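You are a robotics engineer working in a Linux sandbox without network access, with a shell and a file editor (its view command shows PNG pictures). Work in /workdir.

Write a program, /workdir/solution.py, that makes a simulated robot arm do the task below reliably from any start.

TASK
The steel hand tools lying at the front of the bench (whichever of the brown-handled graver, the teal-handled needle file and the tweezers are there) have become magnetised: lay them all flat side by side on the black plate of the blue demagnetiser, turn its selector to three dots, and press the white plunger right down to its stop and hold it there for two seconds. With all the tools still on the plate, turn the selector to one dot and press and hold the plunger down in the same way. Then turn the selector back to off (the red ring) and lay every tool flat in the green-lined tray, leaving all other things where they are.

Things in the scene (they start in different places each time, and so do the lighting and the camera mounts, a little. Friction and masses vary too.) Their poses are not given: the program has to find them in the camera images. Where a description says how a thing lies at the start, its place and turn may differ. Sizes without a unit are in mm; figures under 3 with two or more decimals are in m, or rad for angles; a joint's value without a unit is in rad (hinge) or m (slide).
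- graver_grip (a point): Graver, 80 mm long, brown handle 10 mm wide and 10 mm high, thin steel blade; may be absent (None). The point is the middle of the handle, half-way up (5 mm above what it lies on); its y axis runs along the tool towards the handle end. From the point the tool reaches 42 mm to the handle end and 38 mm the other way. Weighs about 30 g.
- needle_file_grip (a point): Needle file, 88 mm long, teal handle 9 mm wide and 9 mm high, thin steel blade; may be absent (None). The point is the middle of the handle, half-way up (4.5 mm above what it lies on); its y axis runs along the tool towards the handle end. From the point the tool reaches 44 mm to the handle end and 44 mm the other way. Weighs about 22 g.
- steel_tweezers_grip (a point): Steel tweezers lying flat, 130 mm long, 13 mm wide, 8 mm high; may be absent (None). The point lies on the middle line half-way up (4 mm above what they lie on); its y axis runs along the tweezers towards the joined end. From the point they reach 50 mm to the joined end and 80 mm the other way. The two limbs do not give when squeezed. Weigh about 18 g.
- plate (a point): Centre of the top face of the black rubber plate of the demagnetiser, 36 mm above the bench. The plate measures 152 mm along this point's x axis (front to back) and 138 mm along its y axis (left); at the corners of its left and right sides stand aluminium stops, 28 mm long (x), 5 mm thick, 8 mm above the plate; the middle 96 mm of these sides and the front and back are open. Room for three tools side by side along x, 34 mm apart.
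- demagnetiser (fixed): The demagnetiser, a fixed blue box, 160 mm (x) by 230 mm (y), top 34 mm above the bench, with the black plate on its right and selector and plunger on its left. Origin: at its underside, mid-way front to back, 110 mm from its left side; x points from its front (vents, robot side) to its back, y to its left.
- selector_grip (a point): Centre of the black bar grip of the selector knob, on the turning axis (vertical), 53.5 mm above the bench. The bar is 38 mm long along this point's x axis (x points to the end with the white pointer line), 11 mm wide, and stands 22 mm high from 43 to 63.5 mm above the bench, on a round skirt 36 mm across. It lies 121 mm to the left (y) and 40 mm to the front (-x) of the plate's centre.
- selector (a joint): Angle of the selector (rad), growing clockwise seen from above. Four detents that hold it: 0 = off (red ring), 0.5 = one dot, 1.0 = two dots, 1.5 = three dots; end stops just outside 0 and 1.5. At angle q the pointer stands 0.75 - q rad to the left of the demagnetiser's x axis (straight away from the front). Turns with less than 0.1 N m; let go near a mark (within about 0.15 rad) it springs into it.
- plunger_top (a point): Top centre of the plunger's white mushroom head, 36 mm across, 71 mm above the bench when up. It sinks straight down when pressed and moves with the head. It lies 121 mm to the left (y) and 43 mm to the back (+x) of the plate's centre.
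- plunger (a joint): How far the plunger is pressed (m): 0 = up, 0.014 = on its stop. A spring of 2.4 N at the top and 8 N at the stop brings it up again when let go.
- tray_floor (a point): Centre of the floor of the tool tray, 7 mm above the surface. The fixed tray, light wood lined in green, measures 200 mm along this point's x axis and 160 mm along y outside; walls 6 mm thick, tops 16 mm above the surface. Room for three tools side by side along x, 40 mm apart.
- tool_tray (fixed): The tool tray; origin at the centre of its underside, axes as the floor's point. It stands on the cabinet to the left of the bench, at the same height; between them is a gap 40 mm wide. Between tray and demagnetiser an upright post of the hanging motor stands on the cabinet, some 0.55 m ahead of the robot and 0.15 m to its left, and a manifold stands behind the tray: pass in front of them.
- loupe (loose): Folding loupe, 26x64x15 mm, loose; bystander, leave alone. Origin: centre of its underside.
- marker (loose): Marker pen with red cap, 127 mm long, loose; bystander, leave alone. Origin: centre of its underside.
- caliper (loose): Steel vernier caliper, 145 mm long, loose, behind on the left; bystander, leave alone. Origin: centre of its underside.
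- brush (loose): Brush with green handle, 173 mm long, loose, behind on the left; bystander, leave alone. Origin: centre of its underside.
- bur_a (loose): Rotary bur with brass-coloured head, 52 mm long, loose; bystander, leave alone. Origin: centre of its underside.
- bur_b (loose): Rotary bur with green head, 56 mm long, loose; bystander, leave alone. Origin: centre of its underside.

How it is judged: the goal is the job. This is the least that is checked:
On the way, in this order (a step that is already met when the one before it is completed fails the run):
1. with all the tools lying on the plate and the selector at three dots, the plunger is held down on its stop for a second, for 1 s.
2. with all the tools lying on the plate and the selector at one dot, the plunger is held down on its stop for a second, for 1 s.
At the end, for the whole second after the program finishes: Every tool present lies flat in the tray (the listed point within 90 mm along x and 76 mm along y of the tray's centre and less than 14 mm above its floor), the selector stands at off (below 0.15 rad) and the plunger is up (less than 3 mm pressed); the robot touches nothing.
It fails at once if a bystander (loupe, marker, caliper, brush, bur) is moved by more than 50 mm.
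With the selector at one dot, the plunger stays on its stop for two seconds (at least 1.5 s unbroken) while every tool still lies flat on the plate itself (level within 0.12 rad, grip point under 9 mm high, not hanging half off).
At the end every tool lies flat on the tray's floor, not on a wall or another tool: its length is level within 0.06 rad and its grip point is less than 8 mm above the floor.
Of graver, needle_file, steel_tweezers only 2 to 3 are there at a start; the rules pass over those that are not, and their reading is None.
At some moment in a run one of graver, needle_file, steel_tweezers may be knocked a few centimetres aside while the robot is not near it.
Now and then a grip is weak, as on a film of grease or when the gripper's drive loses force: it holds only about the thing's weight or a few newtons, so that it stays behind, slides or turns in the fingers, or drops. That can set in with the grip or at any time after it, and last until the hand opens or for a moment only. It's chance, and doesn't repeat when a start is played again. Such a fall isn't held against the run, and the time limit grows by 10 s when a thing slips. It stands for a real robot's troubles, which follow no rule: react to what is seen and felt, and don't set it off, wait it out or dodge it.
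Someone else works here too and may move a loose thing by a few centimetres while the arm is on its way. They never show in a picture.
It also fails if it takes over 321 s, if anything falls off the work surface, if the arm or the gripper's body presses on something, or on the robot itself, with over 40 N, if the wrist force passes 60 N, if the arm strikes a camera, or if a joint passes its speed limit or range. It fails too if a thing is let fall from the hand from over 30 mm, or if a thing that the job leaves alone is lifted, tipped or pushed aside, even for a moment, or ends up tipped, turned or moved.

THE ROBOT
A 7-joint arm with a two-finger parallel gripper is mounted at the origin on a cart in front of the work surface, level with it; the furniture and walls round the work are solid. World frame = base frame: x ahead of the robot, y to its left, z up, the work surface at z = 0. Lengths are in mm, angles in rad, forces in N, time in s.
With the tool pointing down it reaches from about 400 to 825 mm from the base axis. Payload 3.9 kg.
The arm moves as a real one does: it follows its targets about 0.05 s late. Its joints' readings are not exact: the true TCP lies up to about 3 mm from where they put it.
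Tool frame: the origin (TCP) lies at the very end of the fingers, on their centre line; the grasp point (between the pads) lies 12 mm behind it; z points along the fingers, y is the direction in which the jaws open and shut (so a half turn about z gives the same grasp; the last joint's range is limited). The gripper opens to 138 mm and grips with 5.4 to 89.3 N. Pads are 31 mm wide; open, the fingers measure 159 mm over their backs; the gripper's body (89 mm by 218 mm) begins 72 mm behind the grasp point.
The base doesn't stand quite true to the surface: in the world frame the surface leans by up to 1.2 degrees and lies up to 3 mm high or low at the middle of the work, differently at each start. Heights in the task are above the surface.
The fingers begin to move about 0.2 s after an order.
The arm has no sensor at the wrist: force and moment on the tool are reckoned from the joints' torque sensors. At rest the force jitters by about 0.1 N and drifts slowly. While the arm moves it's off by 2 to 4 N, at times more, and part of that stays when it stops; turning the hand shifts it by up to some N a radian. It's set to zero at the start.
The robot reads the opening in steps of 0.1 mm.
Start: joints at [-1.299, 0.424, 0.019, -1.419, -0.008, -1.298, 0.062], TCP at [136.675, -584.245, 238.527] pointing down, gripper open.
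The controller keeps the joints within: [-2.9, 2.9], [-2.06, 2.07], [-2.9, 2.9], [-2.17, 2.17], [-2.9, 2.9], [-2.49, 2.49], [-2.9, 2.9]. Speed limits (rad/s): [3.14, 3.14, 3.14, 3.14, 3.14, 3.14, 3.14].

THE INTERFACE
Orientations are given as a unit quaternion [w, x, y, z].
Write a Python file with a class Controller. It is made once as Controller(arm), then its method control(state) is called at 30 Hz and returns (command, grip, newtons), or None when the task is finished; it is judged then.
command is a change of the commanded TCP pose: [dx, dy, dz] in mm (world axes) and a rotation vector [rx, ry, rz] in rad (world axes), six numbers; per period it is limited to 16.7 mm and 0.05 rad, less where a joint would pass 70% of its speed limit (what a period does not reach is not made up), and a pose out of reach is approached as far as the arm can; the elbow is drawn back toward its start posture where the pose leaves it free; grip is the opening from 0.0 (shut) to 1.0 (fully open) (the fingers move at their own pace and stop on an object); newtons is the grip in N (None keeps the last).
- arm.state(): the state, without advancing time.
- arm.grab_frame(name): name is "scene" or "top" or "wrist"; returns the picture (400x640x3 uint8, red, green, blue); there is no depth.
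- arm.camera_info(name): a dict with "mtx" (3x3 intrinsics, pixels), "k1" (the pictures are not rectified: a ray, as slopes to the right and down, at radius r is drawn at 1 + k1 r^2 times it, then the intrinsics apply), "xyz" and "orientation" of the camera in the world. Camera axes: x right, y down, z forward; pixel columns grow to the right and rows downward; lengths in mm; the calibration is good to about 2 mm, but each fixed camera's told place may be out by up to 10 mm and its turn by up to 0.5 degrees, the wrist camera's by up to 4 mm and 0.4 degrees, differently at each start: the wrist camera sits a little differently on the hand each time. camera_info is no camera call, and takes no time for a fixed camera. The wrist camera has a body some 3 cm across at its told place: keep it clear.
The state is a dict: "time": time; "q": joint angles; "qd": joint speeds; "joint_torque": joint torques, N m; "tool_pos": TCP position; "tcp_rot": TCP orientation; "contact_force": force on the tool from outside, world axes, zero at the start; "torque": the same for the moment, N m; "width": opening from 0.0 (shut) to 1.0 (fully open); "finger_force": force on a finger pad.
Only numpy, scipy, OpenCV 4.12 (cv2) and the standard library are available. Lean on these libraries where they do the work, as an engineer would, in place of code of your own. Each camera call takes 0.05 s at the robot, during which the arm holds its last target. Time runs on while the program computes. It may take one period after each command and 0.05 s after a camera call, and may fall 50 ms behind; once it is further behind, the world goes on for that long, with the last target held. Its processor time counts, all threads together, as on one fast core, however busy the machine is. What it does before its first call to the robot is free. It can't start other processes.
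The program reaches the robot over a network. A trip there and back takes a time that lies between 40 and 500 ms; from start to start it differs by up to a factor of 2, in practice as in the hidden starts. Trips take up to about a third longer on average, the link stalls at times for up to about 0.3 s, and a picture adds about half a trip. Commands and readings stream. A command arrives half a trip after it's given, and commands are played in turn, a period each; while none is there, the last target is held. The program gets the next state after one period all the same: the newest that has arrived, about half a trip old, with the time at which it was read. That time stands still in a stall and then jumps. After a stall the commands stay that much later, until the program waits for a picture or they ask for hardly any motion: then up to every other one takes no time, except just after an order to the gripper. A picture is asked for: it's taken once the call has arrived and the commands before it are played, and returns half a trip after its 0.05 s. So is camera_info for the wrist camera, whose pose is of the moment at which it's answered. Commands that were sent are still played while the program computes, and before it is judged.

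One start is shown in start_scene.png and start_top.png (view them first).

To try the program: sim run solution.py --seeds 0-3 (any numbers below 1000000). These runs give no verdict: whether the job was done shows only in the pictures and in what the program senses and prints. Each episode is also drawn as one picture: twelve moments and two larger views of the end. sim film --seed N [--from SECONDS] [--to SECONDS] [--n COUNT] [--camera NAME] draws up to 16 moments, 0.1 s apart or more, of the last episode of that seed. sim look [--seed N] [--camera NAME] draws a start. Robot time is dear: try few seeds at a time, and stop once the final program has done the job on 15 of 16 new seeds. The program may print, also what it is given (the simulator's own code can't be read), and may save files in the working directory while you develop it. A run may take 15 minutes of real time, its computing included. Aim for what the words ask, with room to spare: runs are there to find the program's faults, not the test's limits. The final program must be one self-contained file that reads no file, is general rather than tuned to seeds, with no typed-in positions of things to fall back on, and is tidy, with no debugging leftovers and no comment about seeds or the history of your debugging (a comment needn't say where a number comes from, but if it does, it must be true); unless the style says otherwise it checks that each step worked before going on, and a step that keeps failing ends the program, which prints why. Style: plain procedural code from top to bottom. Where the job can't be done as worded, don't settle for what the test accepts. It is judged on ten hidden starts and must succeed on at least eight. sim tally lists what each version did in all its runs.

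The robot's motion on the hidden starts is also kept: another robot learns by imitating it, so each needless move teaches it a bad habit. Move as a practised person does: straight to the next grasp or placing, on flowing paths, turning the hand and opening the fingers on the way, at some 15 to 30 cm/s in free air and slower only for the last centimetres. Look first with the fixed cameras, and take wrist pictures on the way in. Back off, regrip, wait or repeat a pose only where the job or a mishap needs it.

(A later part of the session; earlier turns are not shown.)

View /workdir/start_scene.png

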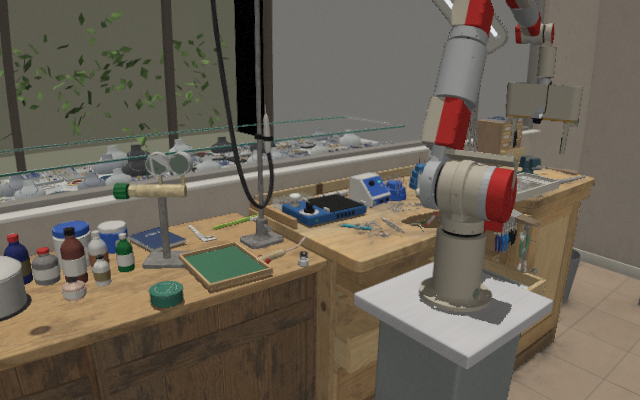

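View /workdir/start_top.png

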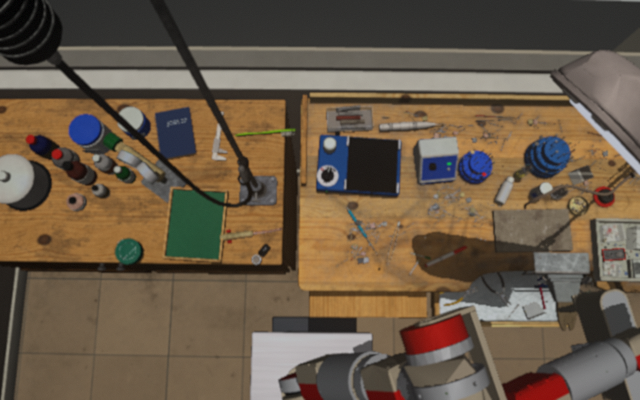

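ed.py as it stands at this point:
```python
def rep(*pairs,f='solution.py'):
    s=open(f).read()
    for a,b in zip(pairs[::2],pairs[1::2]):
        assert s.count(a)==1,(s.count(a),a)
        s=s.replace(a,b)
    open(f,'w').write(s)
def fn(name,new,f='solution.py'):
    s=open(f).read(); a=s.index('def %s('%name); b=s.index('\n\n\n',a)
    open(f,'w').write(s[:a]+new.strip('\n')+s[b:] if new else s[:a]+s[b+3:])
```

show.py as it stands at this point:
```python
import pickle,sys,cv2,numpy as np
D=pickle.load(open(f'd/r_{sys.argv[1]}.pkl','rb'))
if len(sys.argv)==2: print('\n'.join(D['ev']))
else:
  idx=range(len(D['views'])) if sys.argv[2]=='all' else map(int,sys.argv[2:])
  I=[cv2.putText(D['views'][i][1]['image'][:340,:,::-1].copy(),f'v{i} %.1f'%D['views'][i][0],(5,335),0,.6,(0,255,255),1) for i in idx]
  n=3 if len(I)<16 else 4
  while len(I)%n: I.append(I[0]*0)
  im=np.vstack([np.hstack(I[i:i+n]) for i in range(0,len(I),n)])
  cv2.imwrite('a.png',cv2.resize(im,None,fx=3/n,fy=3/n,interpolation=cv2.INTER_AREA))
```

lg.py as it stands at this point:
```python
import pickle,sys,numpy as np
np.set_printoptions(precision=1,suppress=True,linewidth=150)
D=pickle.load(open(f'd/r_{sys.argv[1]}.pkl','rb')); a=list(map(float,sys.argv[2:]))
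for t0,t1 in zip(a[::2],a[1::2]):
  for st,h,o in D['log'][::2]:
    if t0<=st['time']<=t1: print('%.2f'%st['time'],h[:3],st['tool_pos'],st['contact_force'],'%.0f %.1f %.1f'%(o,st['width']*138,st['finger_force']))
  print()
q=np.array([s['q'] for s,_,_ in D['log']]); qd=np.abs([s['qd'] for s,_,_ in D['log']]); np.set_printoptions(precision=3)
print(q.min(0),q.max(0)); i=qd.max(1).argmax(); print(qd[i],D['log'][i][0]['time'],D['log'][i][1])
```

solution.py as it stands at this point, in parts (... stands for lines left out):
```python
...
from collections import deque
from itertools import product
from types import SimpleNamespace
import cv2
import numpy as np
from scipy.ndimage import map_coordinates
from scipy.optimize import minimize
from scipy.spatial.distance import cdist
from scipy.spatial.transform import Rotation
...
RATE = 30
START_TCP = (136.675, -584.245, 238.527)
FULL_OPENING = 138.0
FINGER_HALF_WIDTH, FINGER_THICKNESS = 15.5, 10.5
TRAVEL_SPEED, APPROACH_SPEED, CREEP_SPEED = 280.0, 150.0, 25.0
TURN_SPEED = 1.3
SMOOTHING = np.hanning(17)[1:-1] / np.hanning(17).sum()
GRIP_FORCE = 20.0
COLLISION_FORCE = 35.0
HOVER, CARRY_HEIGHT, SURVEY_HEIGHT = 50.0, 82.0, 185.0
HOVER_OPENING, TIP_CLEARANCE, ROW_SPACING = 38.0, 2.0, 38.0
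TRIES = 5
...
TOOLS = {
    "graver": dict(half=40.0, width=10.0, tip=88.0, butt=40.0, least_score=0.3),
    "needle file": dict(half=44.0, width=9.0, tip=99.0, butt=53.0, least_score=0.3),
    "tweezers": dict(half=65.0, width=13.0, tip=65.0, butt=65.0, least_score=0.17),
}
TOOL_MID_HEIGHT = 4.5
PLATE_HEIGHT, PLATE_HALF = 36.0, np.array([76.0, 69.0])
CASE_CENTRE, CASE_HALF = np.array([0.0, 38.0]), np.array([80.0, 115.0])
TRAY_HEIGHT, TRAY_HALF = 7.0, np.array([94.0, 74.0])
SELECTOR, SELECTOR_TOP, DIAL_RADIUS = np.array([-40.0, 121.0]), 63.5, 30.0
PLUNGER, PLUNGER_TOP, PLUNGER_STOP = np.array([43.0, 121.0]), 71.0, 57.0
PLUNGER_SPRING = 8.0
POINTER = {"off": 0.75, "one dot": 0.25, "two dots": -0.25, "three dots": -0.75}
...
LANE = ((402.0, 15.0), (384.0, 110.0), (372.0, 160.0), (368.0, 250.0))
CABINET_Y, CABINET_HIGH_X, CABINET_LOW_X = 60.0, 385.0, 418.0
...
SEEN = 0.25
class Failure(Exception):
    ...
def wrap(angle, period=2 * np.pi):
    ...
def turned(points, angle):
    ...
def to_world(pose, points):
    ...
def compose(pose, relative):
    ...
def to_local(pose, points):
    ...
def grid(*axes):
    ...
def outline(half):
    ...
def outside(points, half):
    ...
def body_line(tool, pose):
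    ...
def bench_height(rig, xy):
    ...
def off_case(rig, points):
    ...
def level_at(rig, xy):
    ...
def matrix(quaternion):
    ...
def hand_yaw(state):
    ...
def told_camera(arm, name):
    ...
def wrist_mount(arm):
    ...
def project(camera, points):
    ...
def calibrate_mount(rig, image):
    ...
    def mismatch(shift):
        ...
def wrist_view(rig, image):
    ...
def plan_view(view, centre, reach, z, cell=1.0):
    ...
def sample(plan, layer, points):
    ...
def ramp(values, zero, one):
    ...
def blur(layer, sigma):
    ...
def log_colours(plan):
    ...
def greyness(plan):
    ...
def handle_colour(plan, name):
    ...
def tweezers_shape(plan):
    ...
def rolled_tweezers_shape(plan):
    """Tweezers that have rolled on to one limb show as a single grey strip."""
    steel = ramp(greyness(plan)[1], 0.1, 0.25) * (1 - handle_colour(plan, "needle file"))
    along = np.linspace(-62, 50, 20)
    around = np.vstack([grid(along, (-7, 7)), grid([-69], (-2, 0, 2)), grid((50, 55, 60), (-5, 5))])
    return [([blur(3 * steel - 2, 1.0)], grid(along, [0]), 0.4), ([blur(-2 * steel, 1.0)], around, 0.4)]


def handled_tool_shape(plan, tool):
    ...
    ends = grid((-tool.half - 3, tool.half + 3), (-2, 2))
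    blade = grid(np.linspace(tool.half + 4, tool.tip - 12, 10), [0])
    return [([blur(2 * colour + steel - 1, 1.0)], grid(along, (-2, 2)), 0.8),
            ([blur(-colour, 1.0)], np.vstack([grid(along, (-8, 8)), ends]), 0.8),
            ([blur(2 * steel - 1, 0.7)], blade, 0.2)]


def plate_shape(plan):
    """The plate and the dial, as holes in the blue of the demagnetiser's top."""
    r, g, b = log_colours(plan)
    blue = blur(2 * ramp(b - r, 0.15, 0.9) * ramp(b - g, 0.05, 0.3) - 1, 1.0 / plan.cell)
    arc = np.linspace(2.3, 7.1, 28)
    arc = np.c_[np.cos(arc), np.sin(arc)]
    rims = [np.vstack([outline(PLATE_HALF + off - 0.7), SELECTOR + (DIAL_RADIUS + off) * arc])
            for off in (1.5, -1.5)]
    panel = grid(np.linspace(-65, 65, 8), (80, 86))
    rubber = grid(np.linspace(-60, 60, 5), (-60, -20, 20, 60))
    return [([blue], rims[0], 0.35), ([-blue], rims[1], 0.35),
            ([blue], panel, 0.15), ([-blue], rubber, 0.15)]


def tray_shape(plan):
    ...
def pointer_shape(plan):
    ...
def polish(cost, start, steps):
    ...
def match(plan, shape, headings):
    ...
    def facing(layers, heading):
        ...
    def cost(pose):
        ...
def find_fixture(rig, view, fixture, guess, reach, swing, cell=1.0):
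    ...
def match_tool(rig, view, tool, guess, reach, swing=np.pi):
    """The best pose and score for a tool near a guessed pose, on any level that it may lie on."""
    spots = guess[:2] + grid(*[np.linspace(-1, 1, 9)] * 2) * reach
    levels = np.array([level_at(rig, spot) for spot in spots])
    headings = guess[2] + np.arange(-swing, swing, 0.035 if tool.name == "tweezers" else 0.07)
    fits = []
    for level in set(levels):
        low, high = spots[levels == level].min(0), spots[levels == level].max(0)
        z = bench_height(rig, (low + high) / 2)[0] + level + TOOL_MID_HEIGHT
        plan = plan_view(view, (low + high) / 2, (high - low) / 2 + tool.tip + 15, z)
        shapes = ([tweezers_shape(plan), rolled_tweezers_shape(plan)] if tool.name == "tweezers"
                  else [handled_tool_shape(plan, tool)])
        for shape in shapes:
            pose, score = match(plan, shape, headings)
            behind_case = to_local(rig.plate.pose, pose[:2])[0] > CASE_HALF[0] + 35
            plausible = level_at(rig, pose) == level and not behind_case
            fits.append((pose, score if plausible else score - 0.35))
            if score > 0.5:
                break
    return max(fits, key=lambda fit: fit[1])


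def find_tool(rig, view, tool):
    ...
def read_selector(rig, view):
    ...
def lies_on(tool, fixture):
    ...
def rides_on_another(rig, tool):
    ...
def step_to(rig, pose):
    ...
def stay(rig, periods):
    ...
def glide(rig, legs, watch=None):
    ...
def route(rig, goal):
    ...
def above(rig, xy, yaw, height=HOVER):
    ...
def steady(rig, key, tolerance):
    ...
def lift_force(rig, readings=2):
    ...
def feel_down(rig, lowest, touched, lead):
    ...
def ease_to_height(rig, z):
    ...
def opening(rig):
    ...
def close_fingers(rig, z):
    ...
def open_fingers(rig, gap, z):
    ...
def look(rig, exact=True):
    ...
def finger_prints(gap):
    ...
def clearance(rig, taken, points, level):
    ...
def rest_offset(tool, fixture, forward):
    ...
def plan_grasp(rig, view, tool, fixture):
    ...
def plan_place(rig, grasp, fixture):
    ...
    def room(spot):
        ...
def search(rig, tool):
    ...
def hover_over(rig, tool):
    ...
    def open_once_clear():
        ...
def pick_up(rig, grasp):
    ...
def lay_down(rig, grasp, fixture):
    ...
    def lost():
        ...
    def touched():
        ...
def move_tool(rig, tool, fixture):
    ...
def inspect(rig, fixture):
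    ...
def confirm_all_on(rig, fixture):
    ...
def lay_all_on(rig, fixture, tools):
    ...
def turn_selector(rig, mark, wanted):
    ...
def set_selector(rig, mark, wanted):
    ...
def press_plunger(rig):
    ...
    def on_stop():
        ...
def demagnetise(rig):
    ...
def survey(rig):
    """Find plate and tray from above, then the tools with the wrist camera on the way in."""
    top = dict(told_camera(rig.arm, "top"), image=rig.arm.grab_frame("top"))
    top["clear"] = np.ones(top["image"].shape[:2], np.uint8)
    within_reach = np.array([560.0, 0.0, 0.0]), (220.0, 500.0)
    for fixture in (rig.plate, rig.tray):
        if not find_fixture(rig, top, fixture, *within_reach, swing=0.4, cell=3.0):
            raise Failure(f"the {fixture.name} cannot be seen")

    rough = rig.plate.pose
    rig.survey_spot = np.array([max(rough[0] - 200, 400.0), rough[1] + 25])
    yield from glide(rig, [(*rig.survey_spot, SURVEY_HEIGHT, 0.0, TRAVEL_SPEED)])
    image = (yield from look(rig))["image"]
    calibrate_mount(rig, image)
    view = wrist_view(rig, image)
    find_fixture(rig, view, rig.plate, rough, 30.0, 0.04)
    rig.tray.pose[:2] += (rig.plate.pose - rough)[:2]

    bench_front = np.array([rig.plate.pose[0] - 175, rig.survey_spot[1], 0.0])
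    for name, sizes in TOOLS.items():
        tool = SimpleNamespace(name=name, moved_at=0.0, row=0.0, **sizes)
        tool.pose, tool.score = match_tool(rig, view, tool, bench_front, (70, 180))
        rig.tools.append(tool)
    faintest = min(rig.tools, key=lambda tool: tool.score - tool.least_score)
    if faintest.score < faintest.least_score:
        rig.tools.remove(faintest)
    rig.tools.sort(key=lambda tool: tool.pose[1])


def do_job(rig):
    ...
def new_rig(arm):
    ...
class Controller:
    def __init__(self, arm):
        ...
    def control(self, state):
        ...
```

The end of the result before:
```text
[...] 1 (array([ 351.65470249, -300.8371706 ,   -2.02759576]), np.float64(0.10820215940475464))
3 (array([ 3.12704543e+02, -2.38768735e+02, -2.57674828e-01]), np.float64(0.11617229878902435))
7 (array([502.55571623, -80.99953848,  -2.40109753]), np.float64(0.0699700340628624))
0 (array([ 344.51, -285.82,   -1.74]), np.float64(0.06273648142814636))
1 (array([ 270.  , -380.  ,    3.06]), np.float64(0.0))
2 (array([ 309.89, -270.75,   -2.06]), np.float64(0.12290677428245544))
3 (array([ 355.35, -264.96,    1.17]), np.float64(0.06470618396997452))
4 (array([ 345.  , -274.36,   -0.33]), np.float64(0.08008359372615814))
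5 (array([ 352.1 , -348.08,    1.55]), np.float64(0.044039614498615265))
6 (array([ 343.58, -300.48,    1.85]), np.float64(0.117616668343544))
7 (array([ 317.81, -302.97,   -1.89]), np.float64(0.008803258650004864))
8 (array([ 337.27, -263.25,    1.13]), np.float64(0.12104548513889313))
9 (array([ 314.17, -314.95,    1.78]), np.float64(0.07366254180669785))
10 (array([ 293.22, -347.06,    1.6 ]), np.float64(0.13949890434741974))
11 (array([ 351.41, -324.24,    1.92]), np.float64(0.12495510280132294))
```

```bash
cd /workdir; python3 - <<'E'
from ed import rep,fn
rep('''show as a single grey strip."""''','''show as a single grey strip.

    Other things look a little like that, so even a perfect match is given a modest score.
    """''','3 * steel - 2,','3 * steel - 2.2,',
'''        shapes = ([tweezers_shape(plan), rolled_tweezers_shape(plan)] if tool.name == "tweezers"
                  else [handled_tool_shape(plan, tool)])
        for shape in shapes:''','''        for shape in tool_shapes(plan, tool):''',
'def plate_shape(','''def tool_shapes(plan, tool):
    """The ways in which a tool may look. The tweezers lie flat until they are first seen."""
    yield tweezers_shape(plan) if tool.name == "tweezers" else handled_tool_shape(plan, tool)
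    if tool.name == "tweezers" and tool.pose is not None:
        yield rolled_tweezers_shape(plan)


def plate_shape(''','name=name, moved_at','name=name, pose=None, moved_at')
rep("N(name=n,","N(name=n,pose=None,",f='t1.py')
E
cat solution.py hooks.py > dev.py; sim run dev.py --seeds 6-8; python3 show.py 237925;python3 show.py 237925 all
```

View /workdir/a.png

```text
seed 6: ran (89.07 s, 1.71 s of it while the program computed)
  peaks (forces smoothed over 0.04 s; joint_speed as a share of its limit): {'wrist_N': 23.92, 'joint_speed': 0.67}; upsets: ['graver knocked at 62.9 s']
  printed:
    77.9 the tweezers slipped from the fingers
    87.6 done: tweezers, needle file, graver
    id 255351
seed 7: ran (84.97 s, 2.2 s of it while the program computed)
  peaks (forces smoothed over 0.04 s; joint_speed as a share of its limit): {'wrist_N': 20.41, 'joint_speed': 0.65}; upsets: ['needle_file knocked at 54.8 s']
  printed:
    72.2 the needle file is not where it was
    83.5 done: needle file, tweezers, graver
    id 238504
seed 8: ran (85.2 s, 2.38 s of it while the program computed)
  peaks (forces smoothed over 0.04 s; joint_speed as a share of its limit): {'wrist_N': 24.59, 'joint_speed': 0.59}; upsets: ['graver was moved 16 mm at 5.1 s', 'steel_tweezers knocked at 22.6 s']
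  printed:
    83.8 done: needle file, tweezers, graver
    id 237925
seed 6 drawn, picture: /workdir/pics/film_17_6.png
seed 7 drawn, picture: /workdir/pics/film_17_7.png
seed 8 drawn, picture: /workdir/pics/film_17_8.png
3 run
0.1 v-1 find_fixture plate True [ 597.62 -163.52    0.05]
0.1 v-1 find_fixture tray True [445.13 328.34  -0.03]
3.8 v0 look [ 400.   -138.52  185.      0.  ] [-0.34 -0.45 -0.04]
3.8 v0 find_fixture plate True [ 596.22 -158.4     0.04]
3.8 v0 match_tool graver [437.06 -28.57  -0.4 ] 0.86 d [ 15.84 109.95]
3.8 v0 match_tool needle file [ 434.32 -216.78    2.65] 0.91 d [ 13.1  -78.26]
3.8 v0 match_tool tweezers [ 401.18 -118.74   -3.08] 0.32 d [-20.04  19.78]
6.0 v1 look [ 434.32 -216.78   50.     -0.5 ] [ 1.28 -0.11  0.17]
6.0 v1 match_tool needle file [ 434.3  -217.5     2.65] 0.78 d [-0.02 -0.72]
6.0 v1 plan_grasp [0. 0.] 25.00000000000003 1 2.9
7.8 v1 feel_down 0.1 low -18.3 ff 6.5 F 6.3 [ 434.3  -217.5    -1.12   -0.5 ] [0.   3.83]
8.4 v1 close_fingers 9.0 [-0.45 -1.36 -1.96] 21.69518439215608
8.4 v1 plan_place [ 618.55 -195.47    0.04] 8.0
10.3 v2 look [ 618.55 -195.47   86.09    0.04] [0.05 0.15 0.14]
10.3 v2 find_fixture plate True [ 597.3  -160.46    0.03]
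10.3 v2 plan_place [ 619.31 -197.72    0.03] 8.0
12.5 v2 feel_down 33.7 low 16.8 ff 21.0 F 7.3 [ 619.31 -197.72   30.51    0.03] [0.09 2.34]
15.2 v3 look [ 401.18 -118.74   50.52    0.06] [ 0.53 -0.27  0.96]
15.2 v3 match_tool tweezers [ 401.14 -119.73   -3.09] 0.46 d [-0.04 -0.99]
15.2 v3 match_tool tweezers [ 401.16 -119.73   -3.09] 0.46 d [-0.02 -0.99]
15.2 v3 plan_grasp [16. -0.] 29.000000000000014 1 5.9
17.1 v3 feel_down 0.4 low -6.9 ff 8.5 F 8.2 [ 385.18 -120.57   -1.51    0.05] [0.7  1.16]
17.8 v3 close_fingers 12.6 [-2.37  1.43 -1.91] 21.227160880312113
17.8 v3 plan_place [ 581.31 -161.02    0.03] 8.0
19.7 v4 look [ 581.31 -161.02   84.19    0.03] [ 0.15 -0.43  0.9 ]
19.7 v4 match_tool needle file [ 619.07 -196.55    3.18] 0.93 d [-0.96  1.41]
19.7 v4 plan_place [ 581.31 -161.02    0.03] 8.0
21.0 v4 feel_down 34.1 low 22.2 ff 23.2 F 5.3 [ 581.31 -161.02   30.92    0.03] [-1.81  0.52]
23.1 v5 look [437.06 -28.57  49.73  -0.4 ] [1.04 1.19 1.48]
23.1 v5 match_tool graver [450.9  -27.73  -0.4 ] 0.75 d [13.84  0.84]
23.1 v5 match_tool graver [450.89 -27.71  -0.4 ] 0.75 d [13.83  0.86]
23.1 v5 plan_grasp [0. 0.] 26.00000000000002 1 0.0
24.6 v5 feel_down None low 1.6 ff 0.0 F 1.5 [450.89 -27.71   1.56  -0.4 ] [-0.44  0.94]
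25.1 v5 close_fingers 9.5 [0.2  0.06 0.05] 19.994548559188843
25.1 v5 plan_place [ 574.39 -123.23    0.03] 8.0
27.0 v6 look [ 574.39 -123.23   84.13    0.03] [ 0.78  5.89 -0.25]
27.0 v6 match_tool needle file [ 619.17 -199.21    3.18] 0.92 d [ 0.1  -2.66]
27.0 v6 match_tool tweezers [ 592.6  -158.29    3.14] -0.87 d [-4.66  2.98]
27.0 v6 match_tool tweezers [ 604.21 -104.89    3.41] 0.34 d [ 6.96 56.38]
27.0 v6 plan_place [ 575.3  -149.22    0.03] 8.0
28.8 v6 feel_down 36.4 low 24.6 ff 20.0 F 5.1 [ 575.3  -149.22   33.2     0.03] [-1.86  0.4 ]
30.8 v7 look [553.12 -40.92  96.47   0.03] [ 0.13 -0.73  0.6 ]
30.8 v7 match_tool needle file [ 618.03 -200.73    3.19] 0.85 d [-1.14 -1.52]
30.8 v7 match_tool tweezers [ 602.46 -106.86    3.41] 0.94 d [-1.75 -1.97]
30.8 v7 match_tool graver [ 573.79 -154.11    0.04] 0.97 d [-0.95 -1.86]
30.8 v7 find_fixture plate True [ 595.37 -159.78    0.03]
30.8 v7 read_selector one dot
32.4 v7 close_fingers 11.0 [-0.63  0.9  -0.25] 20.000479817390442
35.6 v8 look [551.19 -40.24  96.49   0.03] [ 0.25 -1.85  0.86]
35.6 v8 match_tool needle file [ 617.91 -199.51    3.19] 0.85 d [-0.12  1.22]
35.6 v8 match_tool tweezers [ 602.92 -105.59    3.41] 0.94 d [0.46 1.27]
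35.6 v8 match_tool graver [ 573.73 -152.99    0.04] 0.97 d [-0.06  1.13]
35.6 v8 read_selector three dots
37.6 v8 feel_down 53.7 low 42.6 ff 7.8 F 12.3 [634.14 -37.36  49.8    0.03] [-2.44  1.05]
41.6 v8 close_fingers 11.0 [-0.12  0.27 -0.56] 19.985774159431458
44.6 v9 look [551.19 -40.24  96.49   0.03] [-0.17  0.77 -0.15]
44.6 v9 match_tool needle file [ 618.49 -200.77    3.19] 0.86 d [ 0.59 -1.27]
44.6 v9 match_tool tweezers [ 603.18 -106.76    3.41] 0.95 d [ 0.26 -1.16]
44.6 v9 match_tool graver [ 573.81 -154.11    0.03] 0.97 d [ 0.08 -1.13]
44.6 v9 read_selector one dot
46.6 v9 feel_down 53.8 low 42.6 ff 6.8 F 10.0 [634.14 -37.36  49.96   0.03] [-2.44  1.05]
50.5 v9 close_fingers 11.0 [-0.84  0.84 -0.09] 20.0009885430336
53.3 v10 look [551.19 -40.24  96.49   0.03] [-0.48 -2.5   1.06]
53.3 v10 match_tool needle file [ 618.51 -200.01    3.18] 0.86 d [0.02 0.77]
53.3 v10 match_tool tweezers [ 603.42 -106.02    3.41] 0.95 d [0.23 0.73]
53.3 v10 match_tool graver [ 573.9  -153.41    0.03] 0.97 d [0.09 0.7 ]
53.3 v10 read_selector off
54.6 v11 look [ 573.9  -153.41   84.22    0.03] [ 1.26  3.07 -0.08]
54.6 v11 match_tool graver [ 573.98 -152.62    0.03] 0.98 d [0.08 0.79]
54.6 v11 plan_grasp [0. 0.] 22.00000000000002 1 1.0
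55.8 v11 feel_down None low 36.2 ff 0.0 F -0.7 [ 573.98 -152.62   36.22    0.03] [-1.78  0.3 ]
56.3 v11 close_fingers 9.5 [-0.17  0.06 -0.36] 20.000241994857788
56.3 v11 plan_place [412.54 296.44  -0.03] 8.0
59.5 v12 look [385.   296.44  57.05  -0.03] [0.04 0.07 0.06]
59.5 v12 find_fixture tray True [441.68 329.    -0.04]
59.5 v12 plan_place [410.03 292.37  -0.04] 8.0
61.5 v12 feel_down 7.4 low -13.3 ff 20.0 F 9.1 [410.03 292.37   4.2   -0.04] [0.08 3.01]
65.1 v13 look [ 603.42 -106.02   83.75    0.27] [-0.26  0.16 -0.13]
65.1 v13 match_tool tweezers [ 602.03 -105.29    3.41] 0.87 d [-1.39  0.73]
65.1 v13 plan_grasp [4. 0.] 29.00000000000002 1 0.0
66.3 v13 feel_down None low 35.8 ff 0.0 F 1.3 [ 598.17 -106.35   35.81    0.27] [-2.19  0.45]
66.8 v13 close_fingers 12.3 [-0.07 -0.04 -0.37] 20.00096996052889
66.8 v13 plan_place [417.71 330.07  -0.04] 8.0
69.9 v14 look [385.   330.07  55.62  -0.04] [-0.7   0.84  0.19]
69.9 v14 match_tool graver [413.28 292.27  -0.05] 0.85 d [ 2.14 -0.44]
69.9 v14 plan_place [417.71 330.07  -0.04] 8.0
71.4 v14 feel_down 7.0 low -5.1 ff 20.1 F 8.7 [417.71 330.07   3.89  -0.04] [-1.38  0.59]
75.3 v15 look [ 618.51 -200.01   83.76    0.04] [-0.02  0.18 -0.15]
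75.3 v15 match_tool needle file [ 618.44 -198.32    3.17] 0.82 d [-0.07  1.68]
75.3 v15 plan_grasp [24. -0.] 25.00000000000003 1 0.0
76.7 v15 feel_down None low 36.0 ff 0.0 F -0.8 [ 594.45 -199.11   36.05    0.03] [-1.95  0.32]
77.3 v15 close_fingers 9.0 [-0.27  0.09 -0.54] 20.00016689300537
77.3 v15 plan_place [428.38 367.63  -0.04] 8.0
80.7 v16 look [385.   367.63  55.24  -0.04] [-0.33  0.12  0.17]
80.7 v16 match_tool tweezers [423.17 329.78   3.1 ] 0.98 d [ 1.96 -1.37]
80.7 v16 match_tool graver [413.23 291.16  -0.04] 0.85 d [-0.06 -1.11]
80.7 v16 plan_place [428.38 367.63  -0.04] 8.0
82.2 v16 feel_down 6.8 low -5.4 ff 20.0 F 6.6 [428.38 367.63   3.64  -0.04] [-1.76  0.53]
83.8 v17 look [385.   367.63  75.29  -0.04] [-0.09 -0.38  0.47]
83.8 v17 match_tool needle file [453.72 366.43   3.1 ] 0.95 d [ 1.61 -1.32]
83.8 v17 match_tool tweezers [423.12 330.17   3.1 ] 0.98 d [-0.05  0.39]
83.8 v17 match_tool graver [413.09 291.53  -0.04] 0.85 d [-0.14  0.37]
83.8 v17 done: needle file, tweezers, graver
```

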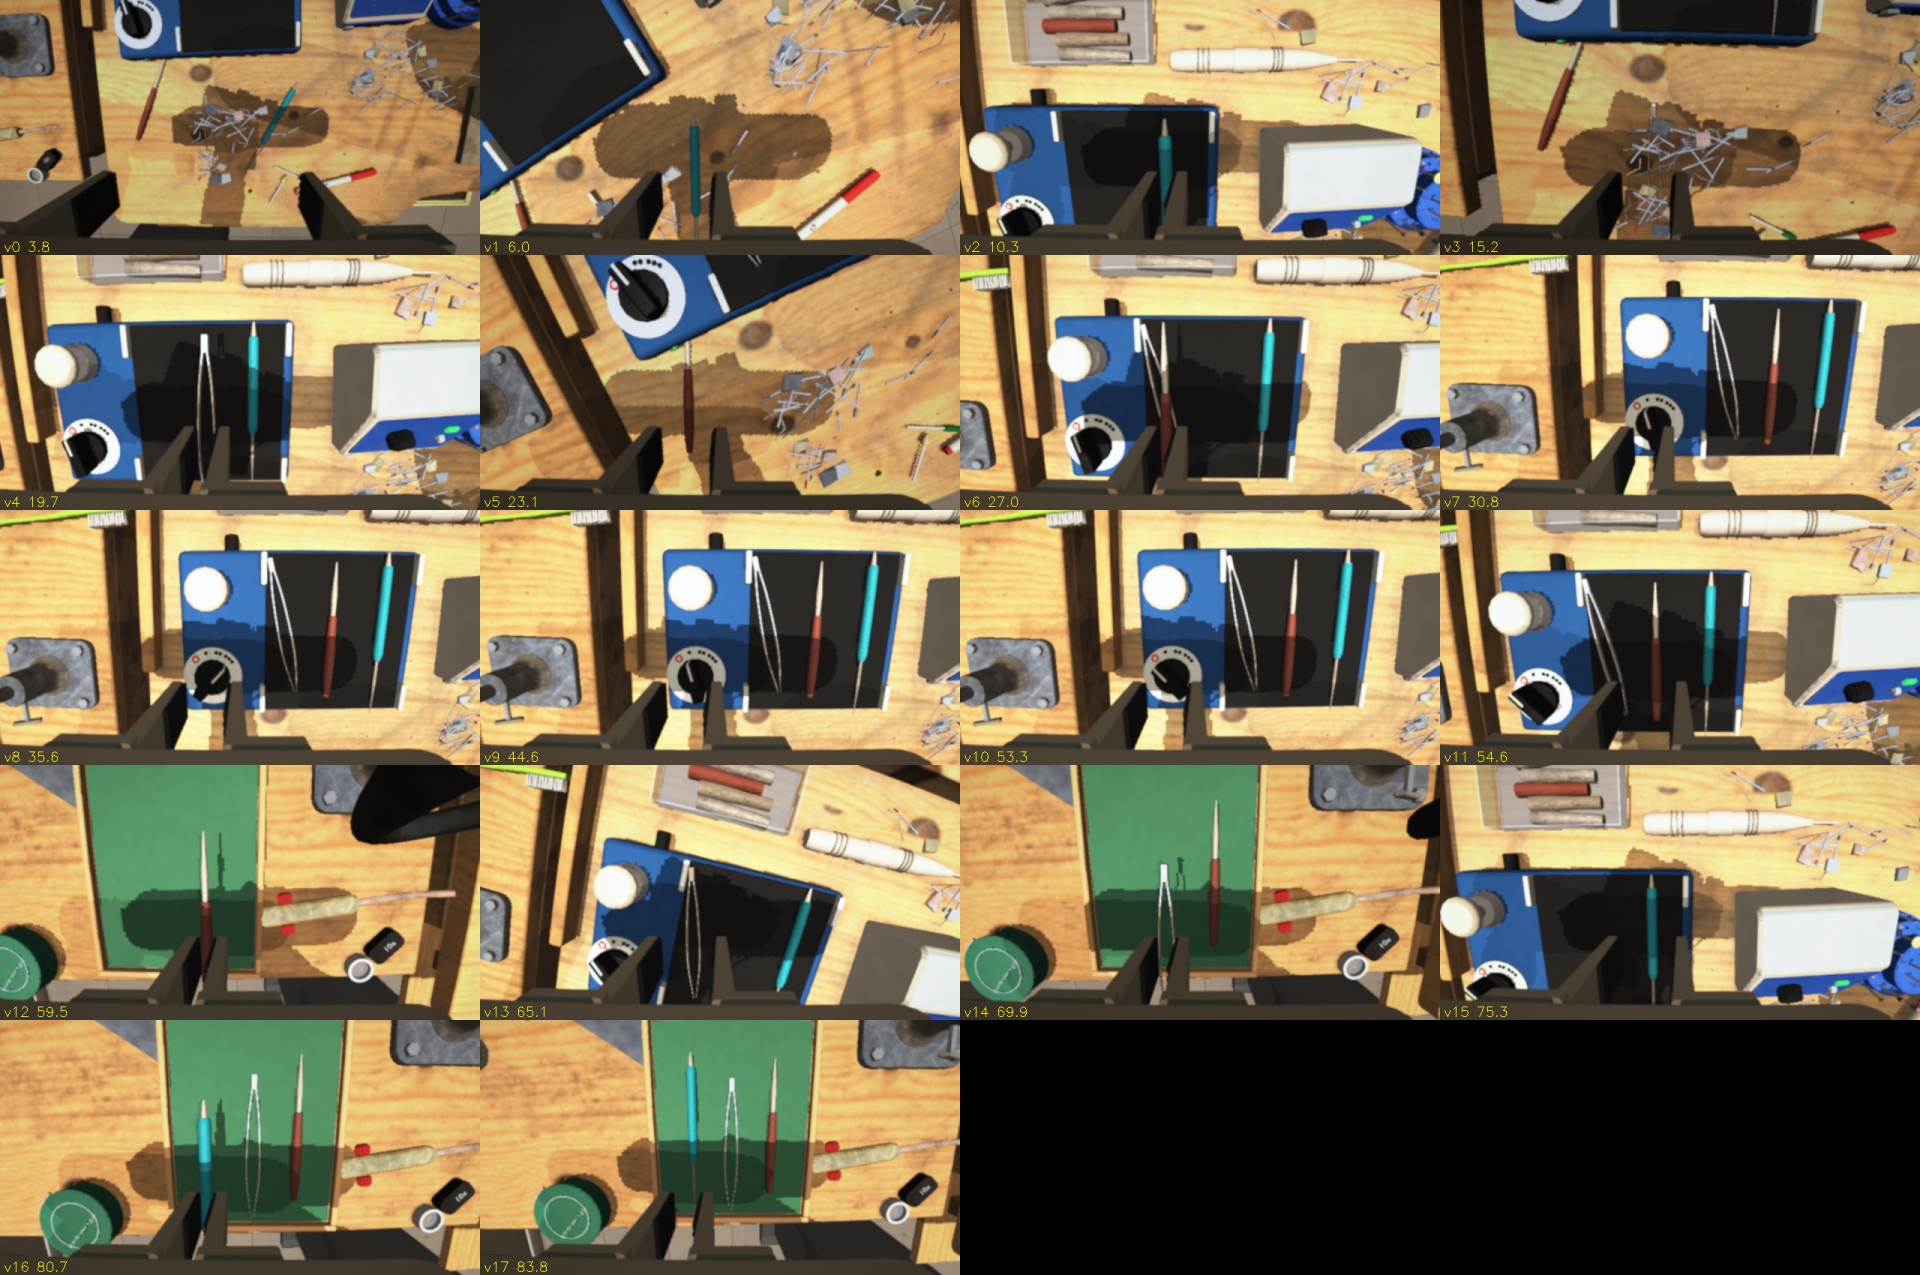

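```bash
cd /workdir; python3 show.py 255351 | tail -32; python3 lg.py 255351 76.4 78.2; python3 show.py 238504 | tail -36; python3 show.py 255351 14 15 16 17 18 18; cp a.png b.png; python3 show.py 238504 11 13 15 16 17 19; python3 -c "
import cv2,numpy as np; cv2.imwrite('a.png',np.vstack([cv2.imread('b.png'),cv2.imread('a.png')]))"
```

View /workdir/a.png

```text
64.8 v13 plan_grasp [0. 0.] 25.000000000000007 1 0.0
66.0 v13 feel_down None low 37.3 ff 0.0 F 1.3 [ 584.91 -177.82   37.26    0.02] [-0.74  0.29]
66.5 v13 close_fingers 9.0 [-0.24  0.01 -0.66] 20.00001311302185
66.5 v13 plan_place [413.15 327.07  -0.11] 8.0
69.8 v14 look [385.   327.07  61.23  -0.11] [-0.12  0.03  0.21]
69.8 v14 match_tool graver [340.22 338.74   3.27] -0.35 d [-97.04  50.26]
69.8 v14 match_tool graver [449.19 351.01   3.03] 0.78 d [11.93 62.53]
69.8 v14 plan_place [413.15 327.07  -0.11] 7.68549012026226
71.4 v14 feel_down 11.9 low 0.2 ff 20.0 F 16.4 [413.15 327.07   8.68  -0.11] [4.23 0.58]
75.2 v15 look [ 606.08 -220.68   84.72   -0.06] [-0.25  0.87  0.1 ]
75.2 v15 match_tool tweezers [ 606.97 -218.      3.09] 0.95 d [0.89 2.68]
75.2 v15 plan_grasp [4. 0.] 29.00000000000002 1 0.1
76.4 v15 feel_down None low 36.8 ff 0.0 F -1.0 [ 602.97 -217.81   36.78   -0.05] [-1.22  0.4 ]
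76.9 v15 close_fingers 12.3 [-0.33  0.05 -0.87] 20.004037068938487
76.9 v15 plan_place [415.93 296.61  -0.11] 8.0
77.9 v15 the tweezers slipped from the fingers
79.6 v16 look [ 601.62 -216.6    84.81   -0.05] [-0.93 -0.07 -0.12]
79.6 v16 match_tool tweezers [ 606.57 -216.23    3.1 ] 0.98 d [4.95 0.37]
79.6 v16 plan_grasp [ 4. -0.] 29.00000000000001 1 0.1
80.8 v16 feel_down None low 36.8 ff 0.0 F 1.4 [ 602.57 -216.06   36.79   -0.04] [-1.21  0.39]
81.3 v16 close_fingers 12.3 [ 0.09 -0.06 -0.09] 20.00000988904503
81.3 v16 plan_place [415.93 296.61  -0.11] 8.0
84.5 v17 look [385.   296.61  60.77  -0.11] [0.01 0.24 0.49]
84.5 v17 match_tool needle file [416.05 328.45  -0.11] 0.89 d [2.26 0.17]
84.5 v17 match_tool graver [450.19 350.91   3.04] 0.87 d [ 1.  -0.1]
84.5 v17 plan_place [415.93 296.61  -0.11] 8.0
86.0 v17 feel_down 12.2 low 1.3 ff 20.0 F 10.5 [415.93 296.61   9.13  -0.11] [3.77 0.35]
87.6 v18 look [385.   296.61  80.63  -0.11] [-0.46  0.48  0.48]
87.6 v18 match_tool tweezers [419.67 298.1    3.03] 0.93 d [-0.85  0.47]
87.6 v18 match_tool needle file [414.89 328.87  -0.11] 0.87 d [-1.17  0.41]
87.6 v18 match_tool graver [448.4  351.62   3.04] 0.86 d [-1.79  0.71]
87.6 v18 done: tweezers, needle file, graver
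76.46 [ 603.  -217.8   36.8] [ 602.8 -217.7   36.8] [-7.  -1.3 -1.6] 0 29.0 0.0
76.52 [ 603.  -217.8   36.8] [ 602.9 -217.8   36.8] [-6.7 -1.5 -0.9] 0 29.0 0.0
76.59 [ 603.  -217.8   36.8] [ 603.  -217.8   36.5] [-6.3 -1.6 -1. ] 0 29.0 0.0
76.66 [ 603.  -217.8   36.8] [ 602.8 -217.8   36.4] [-6.7 -1.4 -0.6] 0 29.0 0.0
76.72 [ 603.  -217.8   36.8] [ 602.8 -217.8   36.2] [-7.  -1.2 -0.8] 0 28.6 0.0
76.79 [ 603.  -217.8   36.8] [ 602.7 -217.7   36. ] [-6.4 -1.  -0.6] 0 17.9 0.0
76.86 [ 603.  -217.8   36.8] [ 602.6 -217.8   36. ] [-6.3 -1.3 -0.1] 0 12.3 20.0
76.92 [ 603.  -217.8   36.8] [ 602.6 -217.8   35.9] [-6.6 -1.4  0.8] 0 12.3 20.0
76.99 [ 603.  -217.8   37.6] [ 602.6 -217.8   35.9] [-6.5 -1.2  1.9] 0 12.5 20.0
77.06 [ 603.  -217.8   40.7] [ 602.7 -217.8   35.4] [-5.7 -1.8 -0.3] 0 12.8 3.4
77.12 [ 602.7 -217.5   47.4] [ 602.6 -217.7   35.3] [-6.1 -1.4 -0.5] 0 12.9 1.1
77.19 [ 601.5 -216.1   57.1] [ 602.7 -217.8   35.2] [-5.8 -2.3 -1.1] 0 12.9 1.0
77.26 [ 598.  -212.1   67.4] [ 602.2 -217.5   36.9] [-5.  -1.7 -1.4] 0 12.9 1.0
77.33 [ 591.7 -204.8   75.6] [ 599.2 -216.8   43.7] [-5.  -1.6 -1.9] 0 7.8 0.0
77.39 [ 582.6 -194.2   80.2] [ 595.4 -215.9   54.6] [-6.  -1.1 -2.3] 0 2.0 0.0
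77.46 [ 571.9 -181.9   81.8] [ 594.5 -212.6   68.4] [-6.9 -2.1  0.1] 0 0.5 0.0
77.53 [ 561.9 -170.3   82. ] [ 594.2 -204.7   79.1] [-3.7 -0.9  3.5] 0 0.5 0.0
77.59 [ 554.3 -161.5   82. ] [ 582.9 -191.5   82.9] [-5.2 -1.9  0.8] 0 0.5 0.0
77.66 [ 549.7 -156.1   82. ] [ 570.6 -178.1   84. ] [-5.9 -1.1 -0.3] 0 0.5 0.0
77.72 [ 547.7 -153.8   82. ] [ 561.1 -165.1   84.2] [-6.8 -1.   1.3] 0 0.5 0.0
77.79 [ 547.2 -153.2   82. ] [ 555.6 -152.8   84.3] [-6.6 -0.6  0.2] 0 0.5 0.0
77.85 [ 547.1 -153.1   82. ] [ 552.9 -147.5   84.2] [-5.3  0.5  1.2] 0 0.5 0.0
77.92 [ 547.3 -153.3   82. ] [ 549.7 -149.2   83.7] [-5.7 -1.8  1. ] 38 0.5 0.0
77.99 [ 548.4 -154.6   82.1] [ 548.8 -150.4   83.1] [-4.8 -1.   0.9] 38 0.5 0.0
78.06 [ 551.6 -158.4   82.4] [ 548.5 -151.2   83. ] [-3.8 -1.3  1.1] 38 0.5 0.0
78.12 [ 557.6 -165.3   82.8] [ 548.4 -152.    82.9] [-3.5 -1.5  0.8] 38 0.5 0.0
78.18 [ 565.9 -175.    83.4] [ 548.1 -152.7   82.9] [-3.8 -0.4  0.1] 38 0.5 0.0

[-1.304  0.101 -0.339 -2.162 -0.082 -1.3   -0.776] [ 0.777  0.689  0.307 -1.428  0.248 -0.554  0.871]
[0.243 0.191 0.359 0.207 0.3   0.294 1.462] 39.975 [564.036 -57.535  68.922  -0.682]
56.9 v12 look [385.   305.37  59.88  -0.02] [-0.24  0.15  0.01]
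56.9 v12 find_fixture tray True [433.91 337.25  -0.02]
56.9 v12 plan_place [403.29 299.74  -0.02] 8.0
58.3 v12 feel_down 13.3 low -10.3 ff 20.1 F 15.9 [403.29 299.74  10.15  -0.02] [2.83 2.97]
62.0 v13 look [ 599.4  -162.47   84.83    0.01] [ 0.75  3.12 -0.3 ]
62.0 v13 match_tool tweezers [ 598.61 -163.71    3.16] 0.87 d [-0.79 -1.23]
62.0 v13 plan_grasp [0. 0.] 29.00000000000003 1 0.4
63.2 v13 feel_down None low 36.8 ff 0.0 F 1.8 [ 598.61 -163.71   36.81    0.02] [-1.19  0.3 ]
63.6 v13 close_fingers 12.3 [ 0.42 -0.03 -0.73] 19.93097941310888
63.6 v13 plan_place [413.91 337.58  -0.02] 8.0
66.8 v14 look [385.   337.58  62.02  -0.02] [-0.45  0.42  0.17]
66.8 v14 match_tool graver [401.85 300.63  -0.02] 0.83 d [-0.36 -2.69]
66.8 v14 plan_place [413.91 337.58  -0.02] 8.0
68.1 v14 feel_down 13.6 low 1.0 ff 20.0 F 7.7 [413.91 337.58  10.5   -0.02] [5.02 0.58]
72.2 v15 look [ 617.77 -200.09   84.42    0.02] [ 0.09  0.13 -0.37]
72.2 v15 match_tool needle file [ 566.72 -214.51    2.51] 0.03 d [-51.05 -14.42]
72.2 v15 match_tool needle file [ 539.77 -110.61    1.06] 0.2 d [-78.    89.48]
72.2 v15 the needle file is not where it was
73.7 v16 look [ 572.77 -200.09  164.26    0.  ] [-1.9  -1.88 -0.16]
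73.7 v16 match_tool needle file [ 563.75 -227.97    2.97] 0.82 d [-54.02 -27.88]
75.2 v17 look [ 563.75 -227.97   83.86   -0.17] [-0.79 -1.4  -0.31]
75.2 v17 match_tool needle file [ 562.59 -228.04    2.97] 0.79 d [-1.16 -0.07]
75.2 v17 plan_grasp [-12.  -0.] 25.00000000000004 1 3.8
76.5 v17 feel_down None low 35.9 ff 0.0 F -2.1 [ 574.41 -230.1    35.88   -0.17] [-2.12  0.42]
77.0 v17 close_fingers 9.0 [-0.02 -0.06 -0.45] 19.982154965400696
77.0 v17 plan_place [455.53 374.9   -0.02] 8.0
80.3 v18 look [385.   374.9   62.85  -0.02] [-0.14 -0.03  0.24]
80.3 v18 match_tool tweezers [413.06 339.16   3.18] 0.98 d [-0.04 -1.89]
80.3 v18 match_tool graver [401.89 300.72  -0.03] 0.85 d [0.04 0.09]
80.3 v18 plan_place [455.53 374.9   -0.02] 8.0
81.9 v18 feel_down 15.1 low 2.0 ff 20.0 F 8.9 [455.53 374.9   11.98  -0.02] [5.85 0.6 ]
83.5 v19 look [385.   374.9   83.29  -0.02] [0.38 0.01 0.69]
83.5 v19 match_tool needle file [444.73 377.8    3.11] 0.96 d [-0.04  0.46]
83.5 v19 match_tool tweezers [413.02 339.63   3.18] 0.96 d [-0.04  0.47]
83.5 v19 match_tool graver [402.88 301.22  -0.02] 0.83 d [0.98 0.5 ]
83.5 v19 done: needle file, tweezers, graver
```

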